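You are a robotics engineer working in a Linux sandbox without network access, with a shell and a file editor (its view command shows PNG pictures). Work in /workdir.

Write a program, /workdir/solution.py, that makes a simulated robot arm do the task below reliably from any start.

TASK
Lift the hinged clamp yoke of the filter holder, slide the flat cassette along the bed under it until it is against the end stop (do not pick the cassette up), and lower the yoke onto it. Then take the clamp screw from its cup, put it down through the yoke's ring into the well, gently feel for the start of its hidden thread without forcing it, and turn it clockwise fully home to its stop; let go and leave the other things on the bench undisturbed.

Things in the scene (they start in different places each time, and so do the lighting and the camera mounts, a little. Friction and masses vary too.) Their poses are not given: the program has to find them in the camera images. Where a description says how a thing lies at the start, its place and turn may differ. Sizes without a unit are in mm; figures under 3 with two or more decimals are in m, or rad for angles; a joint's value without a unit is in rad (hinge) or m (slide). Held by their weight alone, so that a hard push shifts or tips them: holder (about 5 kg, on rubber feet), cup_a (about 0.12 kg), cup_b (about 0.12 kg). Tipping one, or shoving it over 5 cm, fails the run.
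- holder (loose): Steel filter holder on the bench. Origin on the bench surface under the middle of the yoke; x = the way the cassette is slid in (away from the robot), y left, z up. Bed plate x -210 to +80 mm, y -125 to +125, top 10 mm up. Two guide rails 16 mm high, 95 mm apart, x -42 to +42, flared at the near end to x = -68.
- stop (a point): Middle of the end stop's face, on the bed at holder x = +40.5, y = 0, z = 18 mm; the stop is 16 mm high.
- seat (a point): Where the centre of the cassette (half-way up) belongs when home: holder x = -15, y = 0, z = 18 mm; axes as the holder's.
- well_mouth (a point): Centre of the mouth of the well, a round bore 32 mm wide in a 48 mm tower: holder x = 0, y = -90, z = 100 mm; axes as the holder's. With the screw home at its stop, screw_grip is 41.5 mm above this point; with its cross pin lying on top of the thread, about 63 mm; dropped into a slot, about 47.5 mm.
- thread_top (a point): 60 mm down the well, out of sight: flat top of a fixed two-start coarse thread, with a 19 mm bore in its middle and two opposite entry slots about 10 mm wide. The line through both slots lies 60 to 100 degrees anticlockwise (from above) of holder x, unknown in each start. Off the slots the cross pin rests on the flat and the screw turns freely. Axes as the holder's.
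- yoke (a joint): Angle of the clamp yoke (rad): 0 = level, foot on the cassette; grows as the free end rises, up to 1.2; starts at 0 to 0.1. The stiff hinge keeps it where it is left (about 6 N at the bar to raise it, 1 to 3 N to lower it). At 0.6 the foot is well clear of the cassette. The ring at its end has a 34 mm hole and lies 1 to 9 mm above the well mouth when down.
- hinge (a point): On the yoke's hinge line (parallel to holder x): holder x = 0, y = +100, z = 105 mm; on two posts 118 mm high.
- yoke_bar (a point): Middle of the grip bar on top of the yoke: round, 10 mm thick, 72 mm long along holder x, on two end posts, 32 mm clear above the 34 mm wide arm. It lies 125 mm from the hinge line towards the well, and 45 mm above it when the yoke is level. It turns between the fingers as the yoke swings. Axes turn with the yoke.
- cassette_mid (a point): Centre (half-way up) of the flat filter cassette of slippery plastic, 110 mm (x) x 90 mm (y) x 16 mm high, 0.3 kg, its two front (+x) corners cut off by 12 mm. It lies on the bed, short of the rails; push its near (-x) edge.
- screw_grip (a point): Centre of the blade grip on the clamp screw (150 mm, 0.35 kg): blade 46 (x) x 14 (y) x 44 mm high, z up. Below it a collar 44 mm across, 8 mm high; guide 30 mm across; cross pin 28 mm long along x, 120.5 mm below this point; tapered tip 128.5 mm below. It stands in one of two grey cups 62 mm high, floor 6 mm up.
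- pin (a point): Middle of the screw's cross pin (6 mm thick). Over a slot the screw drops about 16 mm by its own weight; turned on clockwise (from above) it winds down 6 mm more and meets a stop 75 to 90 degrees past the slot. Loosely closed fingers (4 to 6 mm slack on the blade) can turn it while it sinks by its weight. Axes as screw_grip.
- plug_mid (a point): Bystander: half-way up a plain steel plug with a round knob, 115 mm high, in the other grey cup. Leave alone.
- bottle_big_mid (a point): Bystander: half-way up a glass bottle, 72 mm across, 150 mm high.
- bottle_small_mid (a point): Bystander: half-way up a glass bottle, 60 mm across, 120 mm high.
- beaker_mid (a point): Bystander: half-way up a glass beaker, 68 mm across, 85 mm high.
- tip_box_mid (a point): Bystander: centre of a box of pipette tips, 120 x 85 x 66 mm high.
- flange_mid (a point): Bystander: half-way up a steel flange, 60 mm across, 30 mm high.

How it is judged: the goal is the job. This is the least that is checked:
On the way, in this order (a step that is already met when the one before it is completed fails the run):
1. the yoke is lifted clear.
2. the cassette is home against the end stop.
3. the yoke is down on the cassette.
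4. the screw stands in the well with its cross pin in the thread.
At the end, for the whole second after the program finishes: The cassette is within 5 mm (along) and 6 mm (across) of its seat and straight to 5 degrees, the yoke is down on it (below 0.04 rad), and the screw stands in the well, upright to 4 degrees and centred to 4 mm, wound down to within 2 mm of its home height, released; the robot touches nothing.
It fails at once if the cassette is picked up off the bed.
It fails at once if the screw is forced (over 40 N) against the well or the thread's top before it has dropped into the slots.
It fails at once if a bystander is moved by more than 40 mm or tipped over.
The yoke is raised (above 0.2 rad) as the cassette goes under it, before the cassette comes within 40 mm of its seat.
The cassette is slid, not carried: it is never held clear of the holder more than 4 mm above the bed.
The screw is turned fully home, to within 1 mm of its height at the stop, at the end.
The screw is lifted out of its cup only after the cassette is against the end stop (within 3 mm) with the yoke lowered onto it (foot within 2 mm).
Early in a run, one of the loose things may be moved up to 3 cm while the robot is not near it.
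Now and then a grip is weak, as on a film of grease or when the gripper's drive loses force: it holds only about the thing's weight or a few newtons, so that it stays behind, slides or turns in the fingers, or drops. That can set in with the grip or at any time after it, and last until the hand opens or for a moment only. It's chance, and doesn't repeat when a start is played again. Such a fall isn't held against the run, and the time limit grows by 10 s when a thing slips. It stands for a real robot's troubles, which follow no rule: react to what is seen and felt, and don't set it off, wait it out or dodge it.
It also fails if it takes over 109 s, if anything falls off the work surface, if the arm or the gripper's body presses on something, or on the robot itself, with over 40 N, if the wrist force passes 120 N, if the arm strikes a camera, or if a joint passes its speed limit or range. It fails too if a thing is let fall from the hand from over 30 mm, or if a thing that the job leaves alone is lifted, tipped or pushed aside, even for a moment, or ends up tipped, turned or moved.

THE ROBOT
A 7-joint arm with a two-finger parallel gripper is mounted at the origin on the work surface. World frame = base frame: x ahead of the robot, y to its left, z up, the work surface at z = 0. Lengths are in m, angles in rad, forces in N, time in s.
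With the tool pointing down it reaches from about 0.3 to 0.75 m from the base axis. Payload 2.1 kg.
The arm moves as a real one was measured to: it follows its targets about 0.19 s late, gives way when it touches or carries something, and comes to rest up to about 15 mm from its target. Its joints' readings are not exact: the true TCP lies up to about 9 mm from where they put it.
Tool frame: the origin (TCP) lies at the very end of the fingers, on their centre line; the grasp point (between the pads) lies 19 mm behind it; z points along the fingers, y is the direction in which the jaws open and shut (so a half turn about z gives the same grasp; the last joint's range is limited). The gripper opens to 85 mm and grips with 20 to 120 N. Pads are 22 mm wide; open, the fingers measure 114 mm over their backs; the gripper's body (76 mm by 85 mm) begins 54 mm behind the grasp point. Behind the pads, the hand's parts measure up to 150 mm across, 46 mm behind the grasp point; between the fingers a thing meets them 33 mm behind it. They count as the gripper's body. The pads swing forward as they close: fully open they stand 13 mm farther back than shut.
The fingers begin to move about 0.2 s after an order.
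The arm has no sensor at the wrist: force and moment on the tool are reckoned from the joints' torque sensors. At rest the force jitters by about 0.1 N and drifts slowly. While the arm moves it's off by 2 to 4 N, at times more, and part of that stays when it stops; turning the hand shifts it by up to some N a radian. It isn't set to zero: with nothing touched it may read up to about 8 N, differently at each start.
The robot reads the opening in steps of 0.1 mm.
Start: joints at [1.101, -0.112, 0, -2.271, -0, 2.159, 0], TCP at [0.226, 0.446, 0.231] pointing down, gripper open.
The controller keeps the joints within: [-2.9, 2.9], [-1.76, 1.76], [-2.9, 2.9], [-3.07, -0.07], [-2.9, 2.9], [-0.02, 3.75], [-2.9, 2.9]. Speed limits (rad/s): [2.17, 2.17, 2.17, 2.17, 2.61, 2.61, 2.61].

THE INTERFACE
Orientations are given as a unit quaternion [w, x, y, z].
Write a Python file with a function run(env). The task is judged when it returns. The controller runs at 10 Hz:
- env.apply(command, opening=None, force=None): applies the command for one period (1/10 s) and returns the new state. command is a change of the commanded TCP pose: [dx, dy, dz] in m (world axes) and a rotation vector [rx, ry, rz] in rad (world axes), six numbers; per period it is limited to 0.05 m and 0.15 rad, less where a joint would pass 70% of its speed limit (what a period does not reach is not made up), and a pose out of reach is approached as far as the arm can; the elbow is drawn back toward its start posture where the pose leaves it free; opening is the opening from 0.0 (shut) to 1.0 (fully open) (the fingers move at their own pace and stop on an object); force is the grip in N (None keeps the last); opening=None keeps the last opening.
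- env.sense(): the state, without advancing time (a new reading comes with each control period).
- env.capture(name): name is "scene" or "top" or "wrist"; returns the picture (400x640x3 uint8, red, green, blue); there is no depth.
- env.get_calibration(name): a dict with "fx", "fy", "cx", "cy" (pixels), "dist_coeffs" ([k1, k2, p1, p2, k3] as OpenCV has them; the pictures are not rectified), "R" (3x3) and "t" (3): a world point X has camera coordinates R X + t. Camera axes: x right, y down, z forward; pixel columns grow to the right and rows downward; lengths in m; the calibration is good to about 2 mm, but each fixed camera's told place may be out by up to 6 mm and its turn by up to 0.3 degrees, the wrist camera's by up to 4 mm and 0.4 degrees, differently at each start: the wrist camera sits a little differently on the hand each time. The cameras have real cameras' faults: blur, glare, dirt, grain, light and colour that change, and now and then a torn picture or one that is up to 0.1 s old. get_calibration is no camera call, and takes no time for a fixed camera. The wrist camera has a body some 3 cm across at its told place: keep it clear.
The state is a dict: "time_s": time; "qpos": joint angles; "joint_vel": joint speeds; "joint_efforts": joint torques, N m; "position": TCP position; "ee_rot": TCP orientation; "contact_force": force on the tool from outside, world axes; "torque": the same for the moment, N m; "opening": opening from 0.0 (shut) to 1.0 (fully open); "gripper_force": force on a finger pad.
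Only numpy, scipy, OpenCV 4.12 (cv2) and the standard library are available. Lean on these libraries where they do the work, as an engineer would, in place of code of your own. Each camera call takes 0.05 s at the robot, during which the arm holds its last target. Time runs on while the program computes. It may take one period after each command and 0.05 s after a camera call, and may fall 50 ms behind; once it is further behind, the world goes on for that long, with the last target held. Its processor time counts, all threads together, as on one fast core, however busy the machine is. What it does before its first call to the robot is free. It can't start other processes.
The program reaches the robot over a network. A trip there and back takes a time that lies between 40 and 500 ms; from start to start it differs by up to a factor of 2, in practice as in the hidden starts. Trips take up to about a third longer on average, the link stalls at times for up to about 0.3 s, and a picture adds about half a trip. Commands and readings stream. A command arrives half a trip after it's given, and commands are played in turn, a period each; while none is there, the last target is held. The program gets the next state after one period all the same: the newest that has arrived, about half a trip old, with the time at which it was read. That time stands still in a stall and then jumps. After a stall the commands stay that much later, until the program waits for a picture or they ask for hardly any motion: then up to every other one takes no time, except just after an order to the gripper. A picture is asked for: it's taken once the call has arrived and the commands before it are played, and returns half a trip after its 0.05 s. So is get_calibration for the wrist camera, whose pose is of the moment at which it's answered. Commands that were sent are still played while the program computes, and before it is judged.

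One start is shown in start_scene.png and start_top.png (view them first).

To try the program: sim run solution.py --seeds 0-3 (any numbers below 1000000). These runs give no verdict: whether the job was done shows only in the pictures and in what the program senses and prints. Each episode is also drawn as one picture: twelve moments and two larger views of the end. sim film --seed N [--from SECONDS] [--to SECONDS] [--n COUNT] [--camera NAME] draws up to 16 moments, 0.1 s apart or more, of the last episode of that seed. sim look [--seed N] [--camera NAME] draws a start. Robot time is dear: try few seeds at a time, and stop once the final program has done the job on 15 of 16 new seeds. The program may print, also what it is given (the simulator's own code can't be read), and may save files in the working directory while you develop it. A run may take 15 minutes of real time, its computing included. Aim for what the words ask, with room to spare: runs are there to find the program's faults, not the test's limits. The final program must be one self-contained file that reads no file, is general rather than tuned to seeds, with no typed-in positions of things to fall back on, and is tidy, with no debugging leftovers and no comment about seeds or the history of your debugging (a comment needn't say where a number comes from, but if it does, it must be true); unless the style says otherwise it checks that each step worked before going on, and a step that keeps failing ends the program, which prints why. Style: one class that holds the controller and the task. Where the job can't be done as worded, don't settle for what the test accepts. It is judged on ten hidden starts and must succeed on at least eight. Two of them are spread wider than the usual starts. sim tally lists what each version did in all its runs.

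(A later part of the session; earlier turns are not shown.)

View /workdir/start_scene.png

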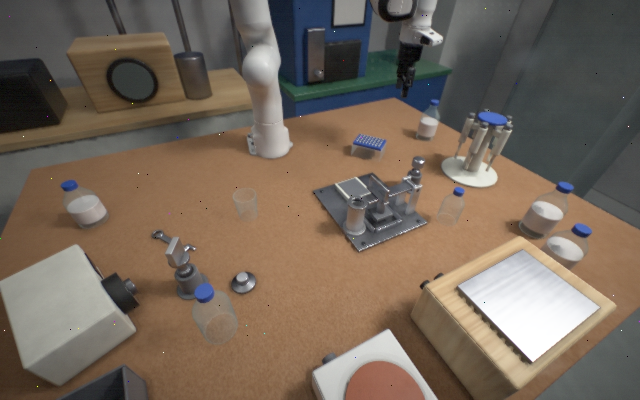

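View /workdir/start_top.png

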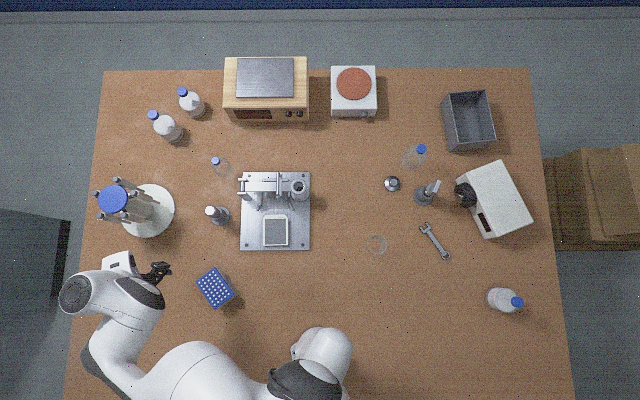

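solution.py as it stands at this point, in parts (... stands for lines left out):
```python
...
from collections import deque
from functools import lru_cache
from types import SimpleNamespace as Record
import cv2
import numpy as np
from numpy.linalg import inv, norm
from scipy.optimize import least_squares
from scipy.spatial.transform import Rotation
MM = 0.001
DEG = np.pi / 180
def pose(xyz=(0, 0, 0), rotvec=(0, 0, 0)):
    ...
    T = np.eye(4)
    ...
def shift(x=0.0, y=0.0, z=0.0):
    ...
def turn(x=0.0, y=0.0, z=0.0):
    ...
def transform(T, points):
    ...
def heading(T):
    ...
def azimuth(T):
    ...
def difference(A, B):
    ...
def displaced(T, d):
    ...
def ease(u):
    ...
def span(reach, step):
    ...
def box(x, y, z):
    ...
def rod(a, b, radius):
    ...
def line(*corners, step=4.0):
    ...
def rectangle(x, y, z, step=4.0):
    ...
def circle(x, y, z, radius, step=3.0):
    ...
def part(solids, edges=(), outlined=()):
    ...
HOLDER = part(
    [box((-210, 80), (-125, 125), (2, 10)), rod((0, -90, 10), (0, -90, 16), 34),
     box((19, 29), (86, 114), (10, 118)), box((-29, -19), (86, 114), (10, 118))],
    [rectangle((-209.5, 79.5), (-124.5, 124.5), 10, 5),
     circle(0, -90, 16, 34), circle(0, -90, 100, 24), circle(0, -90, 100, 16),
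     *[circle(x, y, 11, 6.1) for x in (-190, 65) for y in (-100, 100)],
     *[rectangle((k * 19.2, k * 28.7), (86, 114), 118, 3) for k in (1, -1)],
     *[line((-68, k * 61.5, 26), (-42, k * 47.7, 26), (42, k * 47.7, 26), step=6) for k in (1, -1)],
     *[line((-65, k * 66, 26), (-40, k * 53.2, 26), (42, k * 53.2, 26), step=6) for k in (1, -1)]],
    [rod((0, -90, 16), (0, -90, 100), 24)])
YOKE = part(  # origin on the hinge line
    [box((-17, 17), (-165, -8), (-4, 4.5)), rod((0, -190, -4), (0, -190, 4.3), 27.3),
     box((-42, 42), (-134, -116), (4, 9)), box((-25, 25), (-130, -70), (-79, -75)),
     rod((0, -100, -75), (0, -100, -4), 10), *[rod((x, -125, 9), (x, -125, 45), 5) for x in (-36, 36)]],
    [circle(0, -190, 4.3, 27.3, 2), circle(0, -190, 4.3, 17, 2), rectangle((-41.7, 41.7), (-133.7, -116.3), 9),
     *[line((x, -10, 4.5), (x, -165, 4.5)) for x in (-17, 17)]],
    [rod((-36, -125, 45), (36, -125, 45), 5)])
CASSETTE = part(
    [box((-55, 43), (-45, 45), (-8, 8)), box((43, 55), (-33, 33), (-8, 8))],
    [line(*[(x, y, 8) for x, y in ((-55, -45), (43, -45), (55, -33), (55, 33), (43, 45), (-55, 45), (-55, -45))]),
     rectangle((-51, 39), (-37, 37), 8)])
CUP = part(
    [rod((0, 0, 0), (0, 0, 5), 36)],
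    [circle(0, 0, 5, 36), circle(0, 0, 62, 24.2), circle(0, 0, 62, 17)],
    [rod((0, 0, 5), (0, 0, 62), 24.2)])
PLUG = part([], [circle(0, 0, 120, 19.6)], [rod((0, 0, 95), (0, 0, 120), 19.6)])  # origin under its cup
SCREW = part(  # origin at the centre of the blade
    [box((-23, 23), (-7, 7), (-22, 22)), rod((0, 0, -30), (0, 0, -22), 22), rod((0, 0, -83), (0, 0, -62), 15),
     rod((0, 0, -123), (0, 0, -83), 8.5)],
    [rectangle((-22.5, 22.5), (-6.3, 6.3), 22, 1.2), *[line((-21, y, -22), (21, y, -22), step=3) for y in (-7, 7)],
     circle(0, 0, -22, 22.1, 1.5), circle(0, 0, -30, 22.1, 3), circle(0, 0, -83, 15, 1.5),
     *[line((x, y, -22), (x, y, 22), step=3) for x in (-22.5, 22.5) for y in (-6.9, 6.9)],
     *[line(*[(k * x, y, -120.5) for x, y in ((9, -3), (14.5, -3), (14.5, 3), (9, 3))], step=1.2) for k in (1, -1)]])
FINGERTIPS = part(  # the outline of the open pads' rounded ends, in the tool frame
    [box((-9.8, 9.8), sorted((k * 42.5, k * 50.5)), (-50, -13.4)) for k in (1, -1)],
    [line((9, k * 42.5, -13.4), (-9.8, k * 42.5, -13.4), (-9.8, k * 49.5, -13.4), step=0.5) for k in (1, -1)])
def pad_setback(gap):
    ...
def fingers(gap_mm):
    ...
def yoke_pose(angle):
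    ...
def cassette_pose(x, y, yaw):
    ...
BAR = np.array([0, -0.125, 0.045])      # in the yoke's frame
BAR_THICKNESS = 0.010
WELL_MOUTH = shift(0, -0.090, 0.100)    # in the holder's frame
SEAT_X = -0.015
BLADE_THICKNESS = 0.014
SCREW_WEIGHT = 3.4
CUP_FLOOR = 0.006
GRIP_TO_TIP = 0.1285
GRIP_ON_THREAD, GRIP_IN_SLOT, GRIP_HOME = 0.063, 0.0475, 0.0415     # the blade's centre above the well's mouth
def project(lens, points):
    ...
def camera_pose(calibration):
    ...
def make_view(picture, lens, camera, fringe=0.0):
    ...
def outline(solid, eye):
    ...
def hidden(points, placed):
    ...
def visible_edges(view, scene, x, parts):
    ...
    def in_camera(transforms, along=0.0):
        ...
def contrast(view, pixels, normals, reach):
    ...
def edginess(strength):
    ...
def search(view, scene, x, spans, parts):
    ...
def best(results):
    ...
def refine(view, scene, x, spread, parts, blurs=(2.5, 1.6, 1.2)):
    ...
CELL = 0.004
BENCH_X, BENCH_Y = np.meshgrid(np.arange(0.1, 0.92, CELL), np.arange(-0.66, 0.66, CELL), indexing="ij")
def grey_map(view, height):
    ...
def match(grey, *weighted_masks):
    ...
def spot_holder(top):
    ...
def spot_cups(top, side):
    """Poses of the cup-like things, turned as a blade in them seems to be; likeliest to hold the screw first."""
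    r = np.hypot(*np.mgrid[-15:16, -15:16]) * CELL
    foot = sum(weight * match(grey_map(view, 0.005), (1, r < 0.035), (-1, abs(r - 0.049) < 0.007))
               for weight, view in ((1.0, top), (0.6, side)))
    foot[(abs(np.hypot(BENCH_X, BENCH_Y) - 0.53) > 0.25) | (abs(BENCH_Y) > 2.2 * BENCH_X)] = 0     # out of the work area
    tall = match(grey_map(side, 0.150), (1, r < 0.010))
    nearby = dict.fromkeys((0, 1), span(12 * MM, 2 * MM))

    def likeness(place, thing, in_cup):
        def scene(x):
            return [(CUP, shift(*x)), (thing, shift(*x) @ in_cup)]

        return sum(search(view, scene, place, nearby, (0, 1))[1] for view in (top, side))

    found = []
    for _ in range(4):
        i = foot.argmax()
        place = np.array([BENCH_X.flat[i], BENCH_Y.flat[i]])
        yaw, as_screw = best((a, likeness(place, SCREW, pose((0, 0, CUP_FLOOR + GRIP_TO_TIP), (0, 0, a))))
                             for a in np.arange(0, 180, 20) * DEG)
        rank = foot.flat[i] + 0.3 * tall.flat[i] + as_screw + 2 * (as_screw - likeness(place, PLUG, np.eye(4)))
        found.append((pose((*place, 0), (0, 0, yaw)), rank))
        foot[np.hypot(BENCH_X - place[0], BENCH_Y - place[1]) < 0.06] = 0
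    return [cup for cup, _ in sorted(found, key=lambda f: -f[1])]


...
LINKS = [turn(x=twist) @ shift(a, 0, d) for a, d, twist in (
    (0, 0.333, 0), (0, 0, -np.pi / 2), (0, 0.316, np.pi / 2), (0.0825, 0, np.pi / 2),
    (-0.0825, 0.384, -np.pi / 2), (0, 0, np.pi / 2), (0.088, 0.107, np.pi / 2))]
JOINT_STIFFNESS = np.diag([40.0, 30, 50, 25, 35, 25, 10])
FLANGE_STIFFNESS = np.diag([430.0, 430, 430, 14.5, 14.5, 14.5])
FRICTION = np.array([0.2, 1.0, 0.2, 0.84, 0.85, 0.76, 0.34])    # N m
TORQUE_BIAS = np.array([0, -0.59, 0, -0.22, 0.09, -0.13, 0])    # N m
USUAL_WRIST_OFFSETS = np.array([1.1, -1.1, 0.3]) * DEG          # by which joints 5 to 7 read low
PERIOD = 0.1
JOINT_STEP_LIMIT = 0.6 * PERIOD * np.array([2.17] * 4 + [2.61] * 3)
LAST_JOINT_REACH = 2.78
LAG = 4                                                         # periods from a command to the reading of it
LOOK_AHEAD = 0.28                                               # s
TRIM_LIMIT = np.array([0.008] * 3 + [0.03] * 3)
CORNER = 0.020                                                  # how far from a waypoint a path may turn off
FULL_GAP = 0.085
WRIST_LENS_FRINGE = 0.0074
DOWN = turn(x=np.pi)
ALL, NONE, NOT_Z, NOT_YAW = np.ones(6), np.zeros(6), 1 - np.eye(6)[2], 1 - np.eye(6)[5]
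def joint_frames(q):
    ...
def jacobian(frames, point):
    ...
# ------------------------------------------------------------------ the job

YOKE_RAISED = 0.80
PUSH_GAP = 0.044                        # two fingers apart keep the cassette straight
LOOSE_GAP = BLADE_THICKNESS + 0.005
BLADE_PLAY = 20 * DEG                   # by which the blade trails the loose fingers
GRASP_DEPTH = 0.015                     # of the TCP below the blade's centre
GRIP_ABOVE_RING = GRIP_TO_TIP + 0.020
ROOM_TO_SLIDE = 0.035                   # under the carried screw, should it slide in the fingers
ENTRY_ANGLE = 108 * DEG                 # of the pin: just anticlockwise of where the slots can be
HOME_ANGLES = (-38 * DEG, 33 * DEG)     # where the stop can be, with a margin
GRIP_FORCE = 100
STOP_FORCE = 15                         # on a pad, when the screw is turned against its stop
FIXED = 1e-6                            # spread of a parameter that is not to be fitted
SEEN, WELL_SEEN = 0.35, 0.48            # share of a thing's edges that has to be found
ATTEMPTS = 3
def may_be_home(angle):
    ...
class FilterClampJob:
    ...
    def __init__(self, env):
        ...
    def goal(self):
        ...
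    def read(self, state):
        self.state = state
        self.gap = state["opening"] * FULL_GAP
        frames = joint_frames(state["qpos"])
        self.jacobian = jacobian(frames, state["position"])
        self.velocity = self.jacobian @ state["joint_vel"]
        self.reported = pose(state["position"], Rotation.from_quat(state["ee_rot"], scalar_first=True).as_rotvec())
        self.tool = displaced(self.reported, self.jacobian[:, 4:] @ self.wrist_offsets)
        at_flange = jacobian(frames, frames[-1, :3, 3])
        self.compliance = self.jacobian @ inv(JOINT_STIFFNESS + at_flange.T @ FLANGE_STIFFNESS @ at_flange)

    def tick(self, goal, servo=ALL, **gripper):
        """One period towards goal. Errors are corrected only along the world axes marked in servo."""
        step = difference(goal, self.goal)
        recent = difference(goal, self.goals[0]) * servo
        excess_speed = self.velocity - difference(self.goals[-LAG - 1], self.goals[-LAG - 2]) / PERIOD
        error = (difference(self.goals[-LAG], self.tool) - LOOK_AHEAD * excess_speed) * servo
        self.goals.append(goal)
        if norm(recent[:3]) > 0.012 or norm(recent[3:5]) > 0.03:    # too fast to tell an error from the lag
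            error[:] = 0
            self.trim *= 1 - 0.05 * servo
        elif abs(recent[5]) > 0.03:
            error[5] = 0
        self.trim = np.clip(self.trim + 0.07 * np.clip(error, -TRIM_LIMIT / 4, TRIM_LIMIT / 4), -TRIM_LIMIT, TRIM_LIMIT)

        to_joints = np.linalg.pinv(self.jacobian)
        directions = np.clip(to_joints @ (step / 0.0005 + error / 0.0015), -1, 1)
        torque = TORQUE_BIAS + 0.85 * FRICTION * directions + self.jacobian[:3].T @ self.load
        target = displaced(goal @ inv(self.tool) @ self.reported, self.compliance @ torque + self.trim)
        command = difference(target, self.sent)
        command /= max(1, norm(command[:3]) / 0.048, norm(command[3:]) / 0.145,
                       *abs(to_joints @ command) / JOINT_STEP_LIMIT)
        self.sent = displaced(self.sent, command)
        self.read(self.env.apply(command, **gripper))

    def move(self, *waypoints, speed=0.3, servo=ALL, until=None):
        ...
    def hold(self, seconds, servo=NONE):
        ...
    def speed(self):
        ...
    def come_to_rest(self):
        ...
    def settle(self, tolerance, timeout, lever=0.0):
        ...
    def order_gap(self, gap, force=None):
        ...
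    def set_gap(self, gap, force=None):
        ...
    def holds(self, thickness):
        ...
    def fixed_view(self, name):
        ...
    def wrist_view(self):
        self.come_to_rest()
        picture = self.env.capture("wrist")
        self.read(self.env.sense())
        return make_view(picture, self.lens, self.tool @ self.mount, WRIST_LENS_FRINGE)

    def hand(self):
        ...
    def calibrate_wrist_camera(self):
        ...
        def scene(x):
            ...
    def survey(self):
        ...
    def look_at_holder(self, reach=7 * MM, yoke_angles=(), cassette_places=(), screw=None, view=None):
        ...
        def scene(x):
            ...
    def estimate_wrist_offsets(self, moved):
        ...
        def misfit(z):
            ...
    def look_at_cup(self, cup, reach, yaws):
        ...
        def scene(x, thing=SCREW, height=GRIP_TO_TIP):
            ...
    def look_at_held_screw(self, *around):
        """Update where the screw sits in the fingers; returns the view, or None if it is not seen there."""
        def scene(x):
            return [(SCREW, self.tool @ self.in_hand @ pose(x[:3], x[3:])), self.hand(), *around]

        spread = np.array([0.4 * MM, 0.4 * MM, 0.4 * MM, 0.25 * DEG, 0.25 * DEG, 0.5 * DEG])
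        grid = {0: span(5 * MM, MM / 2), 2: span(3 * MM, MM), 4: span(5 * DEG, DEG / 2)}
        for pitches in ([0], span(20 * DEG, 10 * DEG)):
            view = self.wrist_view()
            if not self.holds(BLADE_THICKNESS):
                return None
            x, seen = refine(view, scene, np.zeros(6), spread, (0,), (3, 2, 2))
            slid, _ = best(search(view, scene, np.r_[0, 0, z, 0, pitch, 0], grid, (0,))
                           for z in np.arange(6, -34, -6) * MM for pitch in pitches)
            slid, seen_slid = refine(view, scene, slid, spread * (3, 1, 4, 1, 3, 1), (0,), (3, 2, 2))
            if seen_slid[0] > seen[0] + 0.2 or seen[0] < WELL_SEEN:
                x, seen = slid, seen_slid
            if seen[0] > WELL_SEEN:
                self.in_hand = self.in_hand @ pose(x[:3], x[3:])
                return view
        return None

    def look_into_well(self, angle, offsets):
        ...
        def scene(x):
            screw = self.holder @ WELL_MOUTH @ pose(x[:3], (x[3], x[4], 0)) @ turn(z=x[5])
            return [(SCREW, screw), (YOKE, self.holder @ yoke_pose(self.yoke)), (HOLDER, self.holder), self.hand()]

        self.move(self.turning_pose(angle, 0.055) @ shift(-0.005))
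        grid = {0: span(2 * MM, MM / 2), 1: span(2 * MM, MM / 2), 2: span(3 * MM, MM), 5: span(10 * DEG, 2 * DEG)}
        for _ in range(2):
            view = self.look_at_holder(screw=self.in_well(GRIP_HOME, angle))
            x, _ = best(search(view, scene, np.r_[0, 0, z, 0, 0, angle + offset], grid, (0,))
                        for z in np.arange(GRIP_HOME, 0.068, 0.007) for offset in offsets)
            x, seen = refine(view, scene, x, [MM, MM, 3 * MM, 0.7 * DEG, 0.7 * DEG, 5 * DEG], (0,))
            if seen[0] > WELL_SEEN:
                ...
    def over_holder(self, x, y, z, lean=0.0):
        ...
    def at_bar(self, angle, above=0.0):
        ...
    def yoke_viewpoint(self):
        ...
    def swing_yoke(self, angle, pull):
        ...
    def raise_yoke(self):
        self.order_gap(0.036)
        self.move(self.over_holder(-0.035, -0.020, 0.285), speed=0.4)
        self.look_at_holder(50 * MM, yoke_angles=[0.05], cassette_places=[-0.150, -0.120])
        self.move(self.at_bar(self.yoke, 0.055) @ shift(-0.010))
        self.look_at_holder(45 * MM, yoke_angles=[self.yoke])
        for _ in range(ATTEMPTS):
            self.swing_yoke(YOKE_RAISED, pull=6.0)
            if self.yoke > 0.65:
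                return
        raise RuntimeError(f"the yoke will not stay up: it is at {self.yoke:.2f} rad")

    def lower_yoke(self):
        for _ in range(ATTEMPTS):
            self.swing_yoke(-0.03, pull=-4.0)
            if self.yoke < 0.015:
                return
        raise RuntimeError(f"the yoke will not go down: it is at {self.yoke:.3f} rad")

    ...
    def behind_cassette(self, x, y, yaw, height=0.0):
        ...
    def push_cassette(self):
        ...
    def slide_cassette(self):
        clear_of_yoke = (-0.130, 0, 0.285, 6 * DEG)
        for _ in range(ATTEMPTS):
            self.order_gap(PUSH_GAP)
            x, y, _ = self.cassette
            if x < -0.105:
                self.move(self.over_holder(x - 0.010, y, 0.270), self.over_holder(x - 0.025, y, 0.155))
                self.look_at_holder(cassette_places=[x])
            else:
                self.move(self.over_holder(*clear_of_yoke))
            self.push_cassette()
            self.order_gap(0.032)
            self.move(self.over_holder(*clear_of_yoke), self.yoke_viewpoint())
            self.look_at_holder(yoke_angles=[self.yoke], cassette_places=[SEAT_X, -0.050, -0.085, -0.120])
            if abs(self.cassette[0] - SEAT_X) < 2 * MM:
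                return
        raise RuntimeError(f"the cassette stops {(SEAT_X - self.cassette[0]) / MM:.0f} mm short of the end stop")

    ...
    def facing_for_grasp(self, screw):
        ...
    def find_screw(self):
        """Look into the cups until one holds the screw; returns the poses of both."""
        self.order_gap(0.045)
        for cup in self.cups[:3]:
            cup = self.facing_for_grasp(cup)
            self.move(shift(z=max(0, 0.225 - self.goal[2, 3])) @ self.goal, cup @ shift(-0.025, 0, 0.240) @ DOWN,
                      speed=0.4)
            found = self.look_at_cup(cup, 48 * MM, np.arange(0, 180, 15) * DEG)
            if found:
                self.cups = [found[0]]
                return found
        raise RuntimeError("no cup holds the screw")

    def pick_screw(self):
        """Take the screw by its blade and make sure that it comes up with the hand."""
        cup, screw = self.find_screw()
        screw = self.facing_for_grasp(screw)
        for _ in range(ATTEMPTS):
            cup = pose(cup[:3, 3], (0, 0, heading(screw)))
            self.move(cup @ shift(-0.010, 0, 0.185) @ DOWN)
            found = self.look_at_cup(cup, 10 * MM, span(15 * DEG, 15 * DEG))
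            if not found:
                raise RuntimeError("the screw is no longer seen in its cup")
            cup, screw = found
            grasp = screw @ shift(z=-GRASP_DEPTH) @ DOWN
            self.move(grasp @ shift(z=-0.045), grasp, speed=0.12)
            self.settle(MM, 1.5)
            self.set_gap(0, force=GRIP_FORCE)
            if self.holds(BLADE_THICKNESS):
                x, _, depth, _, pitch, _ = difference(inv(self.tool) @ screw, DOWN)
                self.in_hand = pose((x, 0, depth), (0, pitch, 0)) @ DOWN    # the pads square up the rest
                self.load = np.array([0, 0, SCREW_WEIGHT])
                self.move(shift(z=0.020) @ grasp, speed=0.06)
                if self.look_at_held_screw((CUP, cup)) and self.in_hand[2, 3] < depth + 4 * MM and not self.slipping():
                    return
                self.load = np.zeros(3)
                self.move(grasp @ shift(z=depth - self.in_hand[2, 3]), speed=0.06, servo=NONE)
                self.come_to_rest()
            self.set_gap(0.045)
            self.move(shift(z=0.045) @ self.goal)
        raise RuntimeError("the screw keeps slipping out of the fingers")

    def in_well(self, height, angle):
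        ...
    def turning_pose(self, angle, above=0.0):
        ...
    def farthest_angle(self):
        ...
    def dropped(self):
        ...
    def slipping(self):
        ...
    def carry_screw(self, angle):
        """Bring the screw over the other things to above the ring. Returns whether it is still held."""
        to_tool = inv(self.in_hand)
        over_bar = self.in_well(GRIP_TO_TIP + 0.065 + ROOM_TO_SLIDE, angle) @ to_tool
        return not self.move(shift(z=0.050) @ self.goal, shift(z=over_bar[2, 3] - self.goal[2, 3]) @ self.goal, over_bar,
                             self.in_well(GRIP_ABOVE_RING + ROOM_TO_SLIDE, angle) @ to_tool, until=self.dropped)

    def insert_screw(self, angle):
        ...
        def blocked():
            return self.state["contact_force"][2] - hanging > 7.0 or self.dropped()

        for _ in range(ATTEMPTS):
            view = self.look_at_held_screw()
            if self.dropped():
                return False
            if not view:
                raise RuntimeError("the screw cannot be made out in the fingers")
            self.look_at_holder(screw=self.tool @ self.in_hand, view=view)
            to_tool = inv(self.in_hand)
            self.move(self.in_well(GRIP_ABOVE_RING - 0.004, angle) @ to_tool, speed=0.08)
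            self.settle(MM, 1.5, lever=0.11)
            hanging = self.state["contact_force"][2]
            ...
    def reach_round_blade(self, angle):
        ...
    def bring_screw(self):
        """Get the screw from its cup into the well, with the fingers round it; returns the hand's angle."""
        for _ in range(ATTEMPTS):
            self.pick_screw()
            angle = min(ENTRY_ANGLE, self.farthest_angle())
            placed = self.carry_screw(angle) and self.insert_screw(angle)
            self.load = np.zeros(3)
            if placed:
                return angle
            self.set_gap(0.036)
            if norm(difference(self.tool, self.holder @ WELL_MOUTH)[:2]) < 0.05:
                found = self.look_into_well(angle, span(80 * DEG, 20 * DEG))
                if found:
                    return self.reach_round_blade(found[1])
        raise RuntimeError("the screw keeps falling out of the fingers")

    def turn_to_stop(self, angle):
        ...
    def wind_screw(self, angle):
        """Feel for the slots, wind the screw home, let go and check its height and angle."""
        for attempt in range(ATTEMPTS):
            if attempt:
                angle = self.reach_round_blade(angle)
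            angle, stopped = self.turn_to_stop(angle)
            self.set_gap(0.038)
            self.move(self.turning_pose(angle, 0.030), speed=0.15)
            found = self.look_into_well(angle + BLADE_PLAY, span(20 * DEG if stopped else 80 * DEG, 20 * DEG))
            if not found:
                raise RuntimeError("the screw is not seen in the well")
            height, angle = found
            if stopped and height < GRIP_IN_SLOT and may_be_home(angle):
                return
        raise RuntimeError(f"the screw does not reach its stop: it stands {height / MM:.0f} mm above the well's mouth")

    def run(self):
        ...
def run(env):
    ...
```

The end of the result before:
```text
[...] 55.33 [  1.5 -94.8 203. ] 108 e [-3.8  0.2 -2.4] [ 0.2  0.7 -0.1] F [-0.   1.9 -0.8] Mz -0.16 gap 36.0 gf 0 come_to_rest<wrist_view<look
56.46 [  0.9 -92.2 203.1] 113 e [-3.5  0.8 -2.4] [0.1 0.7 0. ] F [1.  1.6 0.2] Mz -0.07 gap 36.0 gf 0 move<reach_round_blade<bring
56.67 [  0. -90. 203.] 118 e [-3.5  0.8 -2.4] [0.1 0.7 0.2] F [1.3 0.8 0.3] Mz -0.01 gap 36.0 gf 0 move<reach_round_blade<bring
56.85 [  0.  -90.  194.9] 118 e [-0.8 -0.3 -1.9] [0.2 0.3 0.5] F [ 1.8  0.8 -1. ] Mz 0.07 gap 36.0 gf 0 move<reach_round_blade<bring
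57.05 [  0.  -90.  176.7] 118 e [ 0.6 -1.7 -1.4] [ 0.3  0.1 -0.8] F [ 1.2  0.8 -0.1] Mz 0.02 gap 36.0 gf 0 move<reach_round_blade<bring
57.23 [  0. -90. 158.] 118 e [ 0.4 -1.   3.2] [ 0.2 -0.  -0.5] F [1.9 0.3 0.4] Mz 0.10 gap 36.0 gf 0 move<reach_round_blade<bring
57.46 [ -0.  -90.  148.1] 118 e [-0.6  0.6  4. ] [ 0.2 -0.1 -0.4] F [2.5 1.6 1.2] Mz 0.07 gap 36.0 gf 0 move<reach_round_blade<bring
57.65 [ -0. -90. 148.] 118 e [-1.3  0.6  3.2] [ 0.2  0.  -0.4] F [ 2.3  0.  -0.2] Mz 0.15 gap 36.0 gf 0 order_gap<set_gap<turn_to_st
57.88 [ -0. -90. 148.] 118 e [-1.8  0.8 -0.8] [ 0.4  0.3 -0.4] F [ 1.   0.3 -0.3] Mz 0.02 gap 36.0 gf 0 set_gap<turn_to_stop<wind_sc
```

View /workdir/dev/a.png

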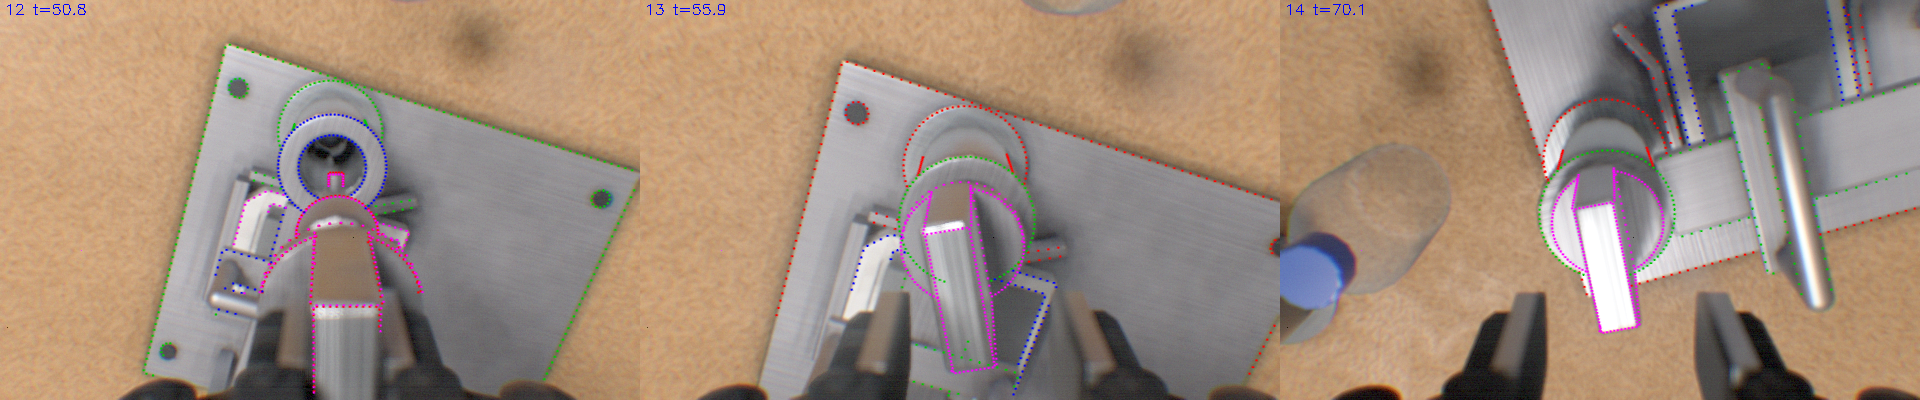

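```bash
cd /workdir && python3 - <<'EOF'
s=open('solution.py').read()
def rep(a,b):
    global s
    assert s.count(a)==1,(s.count(a),a)
    s=s.replace(a,b)
rep("for pitches in ([0], span(20 * DEG, 10 * DEG)):","for pitches, needed in (([0], WELL_SEEN), (span(20 * DEG, 10 * DEG), SEEN)):")
rep("if seen_slid[0] > seen[0] + 0.2 or seen[0] < WELL_SEEN:","if seen_slid[0] > 1.35 * seen[0]:")
rep("""            if seen[0] > WELL_SEEN:
                self.in_hand""","""            if seen[0] > needed:
                self.in_hand""")
rep("""            if seen[0] > WELL_SEEN:
                return x[2], x[5]""","""            if seen[0] > SEEN:
                return x[2], x[5]""")
s=s.replace("WELL_SEEN","CLEARLY_SEEN")
rep("SEEN, CLEARLY_SEEN = 0.35, 0.48            #","SEEN, CLEARLY_SEEN = 0.35, 0.48         #")
rep("""LAST_JOINT_REACH = 2.78
""","""LAST_JOINT_REACH = 2.78
WRIST_REACH = 0.71                                              # from the shoulder, the elbow still a little bent
""")
rep("""        self.jacobian = jacobian(frames, state["position"])
""","""        self.shoulder_to_wrist = frames[4, :3, 3] - frames[0, :3, 3]
        self.jacobian = jacobian(frames, state["position"])
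""")
rep("""        command = difference(target, self.sent)
""","""        stretch = self.shoulder_to_wrist + difference(target, self.reported)[:3]
        target[:3, 3] -= stretch * max(0, 1 - WRIST_REACH / norm(stretch))
        command = difference(target, self.sent)
""")
rep("for cup in self.cups[:3]:","for cup in self.cups:")
rep("""                self.come_to_rest()
            self.set_gap(0.045)
""","""                self.come_to_rest()
            print("The screw did not come up with the hand.")
            self.set_gap(0.045)
""")
rep("""            self.set_gap(0.036)
            if norm(""","""            print("The screw fell out of the fingers.")
            self.set_gap(0.036)
            if norm(""")
rep('raise RuntimeError("no cup holds the screw")','raise RuntimeError("the screw is in no cup, and cannot be picked up from anywhere else")')
rep("""            if self.yoke > 0.65:
""","""            print(f"Raised the yoke to {self.yoke:.2f} rad.")
            if self.yoke > 0.65:
""")
rep("""            if self.yoke < 0.015:
""","""            print(f"Lowered the yoke to {self.yoke:.3f} rad.")
            if self.yoke < 0.015:
""")
rep("""            if abs(self.cassette[0] - SEAT_X) < 2 * MM:
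""","""            print(f"Slid the cassette to {abs(self.cassette[0] - SEAT_X) / MM:.1f} mm from its seat.")
            if abs(self.cassette[0] - SEAT_X) < 2 * MM:
""")
rep("""            if stopped and height < GRIP_IN_SLOT""","""            print(f"Turned the screw to {angle / DEG:.0f} degrees, where it {'resists' if stopped else 'is free'}.")
            if stopped and height < GRIP_IN_SLOT""")
rep("""        return not self.move(shift(z=0.050) @ self.goal, shift(z=over_bar[2, 3] - self.goal[2, 3]) @ self.goal, over_bar,
                             self.in_well(GRIP_ABOVE_RING + ROOM_TO_SLIDE, angle) @ to_tool, until=self.dropped)
""","""        over_cup = shift(z=over_bar[2, 3] - self.goal[2, 3]) @ self.goal
        over_ring = self.in_well(GRIP_ABOVE_RING + ROOM_TO_SLIDE, angle) @ to_tool
        return not self.move(shift(z=0.050) @ self.goal, over_cup, over_bar, over_ring, until=self.dropped)
""")
rep("over_bar = self.in_well(GRIP_TO_TIP + 0.065 + ROOM_TO_SLIDE, angle) @ to_tool","over_well = self.in_well(GRIP_ABOVE_BAR + ROOM_TO_SLIDE, angle) @ to_tool")
s=s.replace("over_bar","over_well")
rep("""GRIP_ABOVE_RING = GRIP_TO_TIP + 0.020
""","""GRIP_ABOVE_RING = GRIP_TO_TIP + 0.020   # heights over the well's mouth at which the tip is clear
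GRIP_ABOVE_BAR = GRIP_TO_TIP + 0.065
""")
rep("""            self.move(self.in_well(GRIP_ABOVE_RING - 0.004, angle) @ to_tool, speed=0.08)
            self.settle(MM, 1.5, lever=0.11)
""","""            self.move(self.in_well(GRIP_ABOVE_RING - 0.004, angle) @ to_tool, speed=0.08)
            self.settle(MM, 1.5, lever=0.11)
""")
open('solution.py','w').write(s)
EOF
awk 'length>120{print FILENAME": "FNR}' solution.py; python3 -m pyflakes solution.py 2>/dev/null; sed -n 392,470p solution.py; sed -n 835,1010p solution.py
python3 dev/show.py 222540_0117 '
print(max(norm(joint_frames(l["s"]["qpos"])[4,:3,3]-[0,0,.333]) for l in L["log"]), max(l["s"]["qpos"][3] for l in L["log"]))'
```

```text
solution.py: 370
# ------------------------------------------------------------------ the arm

LINKS = [turn(x=twist) @ shift(a, 0, d) for a, d, twist in (
    (0, 0.333, 0), (0, 0, -np.pi / 2), (0, 0.316, np.pi / 2), (0.0825, 0, np.pi / 2),
    (-0.0825, 0.384, -np.pi / 2), (0, 0, np.pi / 2), (0.088, 0.107, np.pi / 2))]
JOINT_STIFFNESS = np.diag([40.0, 30, 50, 25, 35, 25, 10])
FLANGE_STIFFNESS = np.diag([430.0, 430, 430, 14.5, 14.5, 14.5])
FRICTION = np.array([0.2, 1.0, 0.2, 0.84, 0.85, 0.76, 0.34])    # N m
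TORQUE_BIAS = np.array([0, -0.59, 0, -0.22, 0.09, -0.13, 0])    # N m
USUAL_WRIST_OFFSETS = np.array([1.1, -1.1, 0.3]) * DEG          # by which joints 5 to 7 read low
PERIOD = 0.1
JOINT_STEP_LIMIT = 0.6 * PERIOD * np.array([2.17] * 4 + [2.61] * 3)
LAST_JOINT_REACH = 2.78
WRIST_REACH = 0.71                                              # from the shoulder, the elbow still a little bent
LAG = 4                                                         # periods from a command to the reading of it
LOOK_AHEAD = 0.28                                               # s
TRIM_LIMIT = np.array([0.008] * 3 + [0.03] * 3)
CORNER = 0.020                                                  # how far from a waypoint a path may turn off
FULL_GAP = 0.085
WRIST_LENS_FRINGE = 0.0074
DOWN = turn(x=np.pi)
ALL, NONE, NOT_Z, NOT_YAW = np.ones(6), np.zeros(6), 1 - np.eye(6)[2], 1 - np.eye(6)[5]


def joint_frames(q):
    frames = [np.eye(4)]
    for link, angle in zip(LINKS, q):
        frames.append(frames[-1] @ link @ turn(z=angle))
    return np.array(frames[1:])


def jacobian(frames, point):
    axes = frames[:, :3, 2]
    return np.vstack([np.cross(axes, point - frames[:, :3, 3]).T, axes.T])


# ------------------------------------------------------------------ the job

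YOKE_RAISED = 0.80
PUSH_GAP = 0.044                        # two fingers apart keep the cassette straight
LOOSE_GAP = BLADE_THICKNESS + 0.005
BLADE_PLAY = 20 * DEG                   # by which the blade trails the loose fingers
GRASP_DEPTH = 0.015                     # of the TCP below the blade's centre
GRIP_ABOVE_RING = GRIP_TO_TIP + 0.020   # heights over the well's mouth at which the tip is clear
GRIP_ABOVE_BAR = GRIP_TO_TIP + 0.065
ROOM_TO_SLIDE = 0.035                   # under the carried screw, should it slide in the fingers
ENTRY_ANGLE = 108 * DEG                 # of the pin: just anticlockwise of where the slots can be
HOME_ANGLES = (-38 * DEG, 33 * DEG)     # where the stop can be, with a margin
GRIP_FORCE = 100
STOP_FORCE = 15                         # on a pad, when the screw is turned against its stop
FIXED = 1e-6                            # spread of a parameter that is not to be fitted
SEEN, CLEARLY_SEEN = 0.35, 0.48         # share of a thing's edges that has to be found
ATTEMPTS = 3


def may_be_home(angle):
    return (angle - HOME_ANGLES[0]) % np.pi < HOME_ANGLES[1] - HOME_ANGLES[0]


class FilterClampJob:
    """The arm's controller and the task. A step that keeps failing raises RuntimeError."""

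    def __init__(self, env):
        self.env = env
        self.wrist_offsets = USUAL_WRIST_OFFSETS
        self.read(env.sense())
        self.sent = self.reported                       # the pose last commanded
        self.goals = deque([self.tool] * (LAG + 3), maxlen=LAG + 3)
        self.trim = np.zeros(6)
        self.load = np.zeros(3)                         # force that the tool is to exert
        self.lens = self.mount = None                   # the wrist camera and its pose in the tool frame
        self.sightings = []                             # of the holder, to estimate the wrist's offsets from
        self.holder = None
        self.yoke = 0.05
        self.cassette = np.array([-0.135, 0.0, 0.0])    # x, y, yaw on the holder
        self.cups = []
        self.in_hand = None                             # the held screw's pose in the tool frame

    # ---- controller
            print(f"Slid the cassette to {abs(self.cassette[0] - SEAT_X) / MM:.1f} mm from its seat.")
            if abs(self.cassette[0] - SEAT_X) < 2 * MM:
                return
        raise RuntimeError(f"the cassette stops {(SEAT_X - self.cassette[0]) / MM:.0f} mm short of the end stop")

    # ---- the screw

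    def facing_for_grasp(self, screw):
        """The pose, turned half round if that suits the last joint and the way to the well better."""
        lowest = min(heading(self.holder) - 36 * DEG, azimuth(screw) - 35 * DEG)
        yaw = lowest + (heading(screw) - lowest) % np.pi
        return screw if np.cos(yaw - heading(screw)) > 0 else screw @ turn(z=np.pi)

    def find_screw(self):
        """Look into the cups until one holds the screw; returns the poses of both."""
        self.order_gap(0.045)
        for cup in self.cups:
            cup = self.facing_for_grasp(cup)
            self.move(shift(z=max(0, 0.225 - self.goal[2, 3])) @ self.goal, cup @ shift(-0.025, 0, 0.240) @ DOWN,
                      speed=0.4)
            found = self.look_at_cup(cup, 48 * MM, np.arange(0, 180, 15) * DEG)
            if found:
                self.cups = [found[0]]
                return found
        raise RuntimeError("the screw is in no cup, and cannot be picked up from anywhere else")

    def pick_screw(self):
        """Take the screw by its blade and make sure that it comes up with the hand."""
        cup, screw = self.find_screw()
        screw = self.facing_for_grasp(screw)
        for _ in range(ATTEMPTS):
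            cup = pose(cup[:3, 3], (0, 0, heading(screw)))
            self.move(cup @ shift(-0.010, 0, 0.185) @ DOWN)
            found = self.look_at_cup(cup, 10 * MM, span(15 * DEG, 15 * DEG))
            if not found:
                raise RuntimeError("the screw is no longer seen in its cup")
            cup, screw = found
            grasp = screw @ shift(z=-GRASP_DEPTH) @ DOWN
            self.move(grasp @ shift(z=-0.045), grasp, speed=0.12)
            self.settle(MM, 1.5)
            self.set_gap(0, force=GRIP_FORCE)
            if self.holds(BLADE_THICKNESS):
                x, _, depth, _, pitch, _ = difference(inv(self.tool) @ screw, DOWN)
                self.in_hand = pose((x, 0, depth), (0, pitch, 0)) @ DOWN    # the pads square up the rest
                self.load = np.array([0, 0, SCREW_WEIGHT])
                self.move(shift(z=0.020) @ grasp, speed=0.06)
                if self.look_at_held_screw((CUP, cup)) and self.in_hand[2, 3] < depth + 4 * MM and not self.slipping():
                    return
                self.load = np.zeros(3)
                self.move(grasp @ shift(z=depth - self.in_hand[2, 3]), speed=0.06, servo=NONE)
                self.come_to_rest()
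            print("The screw did not come up with the hand.")
            self.set_gap(0.045)
            self.move(shift(z=0.045) @ self.goal)
        raise RuntimeError("the screw keeps slipping out of the fingers")

    def in_well(self, height, angle):
        """Pose of the screw on the well's axis, its blade's centre this high above the mouth."""
        return self.holder @ WELL_MOUTH @ pose((0, 0, height), (0, 0, angle))

    def turning_pose(self, angle, above=0.0):
        return self.in_well(GRIP_ON_THREAD - GRASP_DEPTH + above, angle) @ DOWN

    def farthest_angle(self):
        """The most anticlockwise angle on the holder that the hand can take at the well."""
        return azimuth(self.holder @ WELL_MOUTH) + LAST_JOINT_REACH - heading(self.holder)

    def dropped(self):
        return not self.holds(BLADE_THICKNESS)

    def slipping(self):
        return self.state["gripper_force"] < GRIP_FORCE / 2

    def carry_screw(self, angle):
        """Bring the screw over the other things to above the ring. Returns whether it is still held."""
        to_tool = inv(self.in_hand)
        over_well = self.in_well(GRIP_ABOVE_BAR + ROOM_TO_SLIDE, angle) @ to_tool
        over_cup = shift(z=over_well[2, 3] - self.goal[2, 3]) @ self.goal
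        over_ring = self.in_well(GRIP_ABOVE_RING + ROOM_TO_SLIDE, angle) @ to_tool
        return not self.move(shift(z=0.050) @ self.goal, over_cup, over_well, over_ring, until=self.dropped)

    def insert_screw(self, angle):
        """Put the screw down the well until its pin lies on the thread. Returns whether it is still held."""
        def blocked():
            return self.state["contact_force"][2] - hanging > 7.0 or self.dropped()

        for _ in range(ATTEMPTS):
            view = self.look_at_held_screw()
            if self.dropped():
                return False
            if not view:
                raise RuntimeError("the screw cannot be made out in the fingers")
            self.look_at_holder(screw=self.tool @ self.in_hand, view=view)
            to_tool = inv(self.in_hand)
            self.move(self.in_well(GRIP_ABOVE_RING - 0.004, angle) @ to_tool, speed=0.08)
            self.settle(MM, 1.5, lever=0.11)
            hanging = self.state["contact_force"][2]
            for height, servo in ((0.100, NOT_Z), (GRIP_ON_THREAD - 0.003, NONE)):
                if self.move(self.in_well(height, angle) @ to_tool, speed=0.05, servo=servo, until=blocked):
                    break
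            self.hold(0.5)
            if self.dropped():
                return False
            if (inv(self.holder @ WELL_MOUTH) @ self.tool @ self.in_hand)[2, 3] < GRIP_ON_THREAD + 0.015:
                return True
            self.move(self.in_well(GRIP_ABOVE_RING + 0.010, angle) @ to_tool, speed=0.1, servo=NONE)
        raise RuntimeError("the screw does not go down the well")

    def reach_round_blade(self, angle):
        """Put the open fingers round the blade of the screw in the well; returns the hand's angle."""
        farthest = min(self.farthest_angle(), HOME_ANGLES[0] + np.pi)
        angle = farthest - (farthest - angle) % np.pi
        self.move(self.turning_pose(angle, 0.055))
        self.move(self.turning_pose(angle), speed=0.1)
        return angle

    def bring_screw(self):
        """Get the screw from its cup into the well, with the fingers round it; returns the hand's angle."""
        for _ in range(ATTEMPTS):
            self.pick_screw()
            angle = min(ENTRY_ANGLE, self.farthest_angle())
            placed = self.carry_screw(angle) and self.insert_screw(angle)
            self.load = np.zeros(3)
            if placed:
                return angle
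            print("The screw fell out of the fingers.")
            self.set_gap(0.036)
            if norm(difference(self.tool, self.holder @ WELL_MOUTH)[:2]) < 0.05:
                found = self.look_into_well(angle, span(80 * DEG, 20 * DEG))
                if found:
                    return self.reach_round_blade(found[1])
        raise RuntimeError("the screw keeps falling out of the fingers")

    def turn_to_stop(self, angle):
        """Turn the screw clockwise with loose fingers, so that it can sink, until it presses firmly on the pads.

        Returns the hand's angle and whether that resistance was felt.
        """
        self.set_gap(LOOSE_GAP, force=GRIP_FORCE)
        self.move(self.turning_pose(angle))
        self.settle(MM, 1.0)
        resisted = 0
        while resisted < 6 and self.state["qpos"][6] < 2.3 and self.gap < LOOSE_GAP + 5 * MM:
            pad_force = self.state["gripper_force"]
            resisted = resisted + 1 if pad_force > STOP_FORCE else 0
            step = 1.7 * DEG if may_be_home(angle + BLADE_PLAY) else 2.5 * DEG
            angle -= step * max(0, 1 - pad_force / (1.5 * STOP_FORCE))
            self.tick(self.turning_pose(angle), NOT_YAW)
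        return angle, resisted == 6

    def wind_screw(self, angle):
        """Feel for the slots, wind the screw home, let go and check its height and angle."""
        for attempt in range(ATTEMPTS):
            if attempt:
                angle = self.reach_round_blade(angle)
            angle, stopped = self.turn_to_stop(angle)
            self.set_gap(0.038)
            self.move(self.turning_pose(angle, 0.030), speed=0.15)
            found = self.look_into_well(angle + BLADE_PLAY, span(20 * DEG if stopped else 80 * DEG, 20 * DEG))
            if not found:
                raise RuntimeError("the screw is not seen in the well")
            height, angle = found
            print(f"Turned the screw to {angle / DEG:.0f} degrees, where it {'resists' if stopped else 'is free'}.")
            if stopped and height < GRIP_IN_SLOT and may_be_home(angle):
                return
        raise RuntimeError(f"the screw does not reach its stop: it stands {height / MM:.0f} mm above the well's mouth")

    def run(self):
        self.calibrate_wrist_camera()
        self.survey()
        self.raise_yoke()
        self.slide_cassette()
        self.lower_yoke()
        self.wind_screw(self.bring_screw())


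0.6538382465823674 -1.3311112283121838
```

```bash
cd /workdir && python3 - <<'EOF'
s=open('solution.py').read()
def rep(a,b):
    global s
    assert s.count(a)==1,(s.count(a),a)
    s=s.replace(a,b)
rep("] = 0     # out of the work area","] = 0    # outside the work area"[:0]+"] = 0    # out of the work area")
rep("""        self.yoke = 0.05
        self.cassette = np.array([-0.135, 0.0, 0.0])    # x, y, yaw on the holder
""","""        self.yoke = 0.05                                # its angle; like the next, measured before it is acted on
        self.cassette = np.array([-0.135, 0.0, 0.0])    # x, y, yaw on the holder
""")
open('solution.py','w').write(s)
EOF
awk 'length>120{print FILENAME": "FNR}' solution.py; sim run solution.py --seeds 100-103
```

```text
seed 100: ran (67.12 s, 1.88 s of it while the program computed)
  peaks (forces smoothed over 0.04 s; joint_speed as a share of its limit): {'wrist_N': 6.73, 'joint_speed': 0.47}
  printed:
    Raised the yoke to 0.78 rad.
    Slid the cassette to 0.0 mm from its seat.
    Lowered the yoke to 0.002 rad.
    Turned the screw to -5 degrees, where it resists.
    Done: the cassette is clamped and the screw is home.
seed 101: ran (78.83 s, 2.03 s of it while the program computed)
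  peaks (forces smoothed over 0.04 s; joint_speed as a share of its limit): {'wrist_N': 6.91, 'joint_speed': 0.51}
  printed:
    Raised the yoke to 0.77 rad.
    Slid the cassette to 0.3 mm from its seat.
    Lowered the yoke to 0.004 rad.
    The screw did not come up with the hand.
    Turned the screw to 9 degrees, where it resists.
    Done: the cassette is clamped and the screw is home.
seed 102: ran (65.75 s, 1.73 s of it while the program computed)
  peaks (forces smoothed over 0.04 s; joint_speed as a share of its limit): {'wrist_N': 7.83, 'joint_speed': 0.49}
  printed:
    Raised the yoke to 0.76 rad.
    Slid the cassette to 0.1 mm from its seat.
    Lowered the yoke to 0.005 rad.
    Turned the screw to -10 degrees, where it resists.
    Done: the cassette is clamped and the screw is home.
seed 103: ran (68.67 s, 1.68 s of it while the program computed)
  peaks (forces smoothed over 0.04 s; joint_speed as a share of its limit): {'wrist_N': 7.32, 'joint_speed': 0.45}
  printed:
    Raised the yoke to 0.78 rad.
    Slid the cassette to 0.5 mm from its seat.
    Lowered the yoke to 0.004 rad.
    Turned the screw to -24 degrees, where it resists.
    Done: the cassette is clamped and the screw is home.
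seed 100 drawn, picture: /workdir/pics/film_39_100.png
seed 101 drawn, picture: /workdir/pics/film_39_101.png
seed 102 drawn, picture: /workdir/pics/film_39_102.png
seed 103 drawn, picture: /workdir/pics/film_39_103.png
4 run
```

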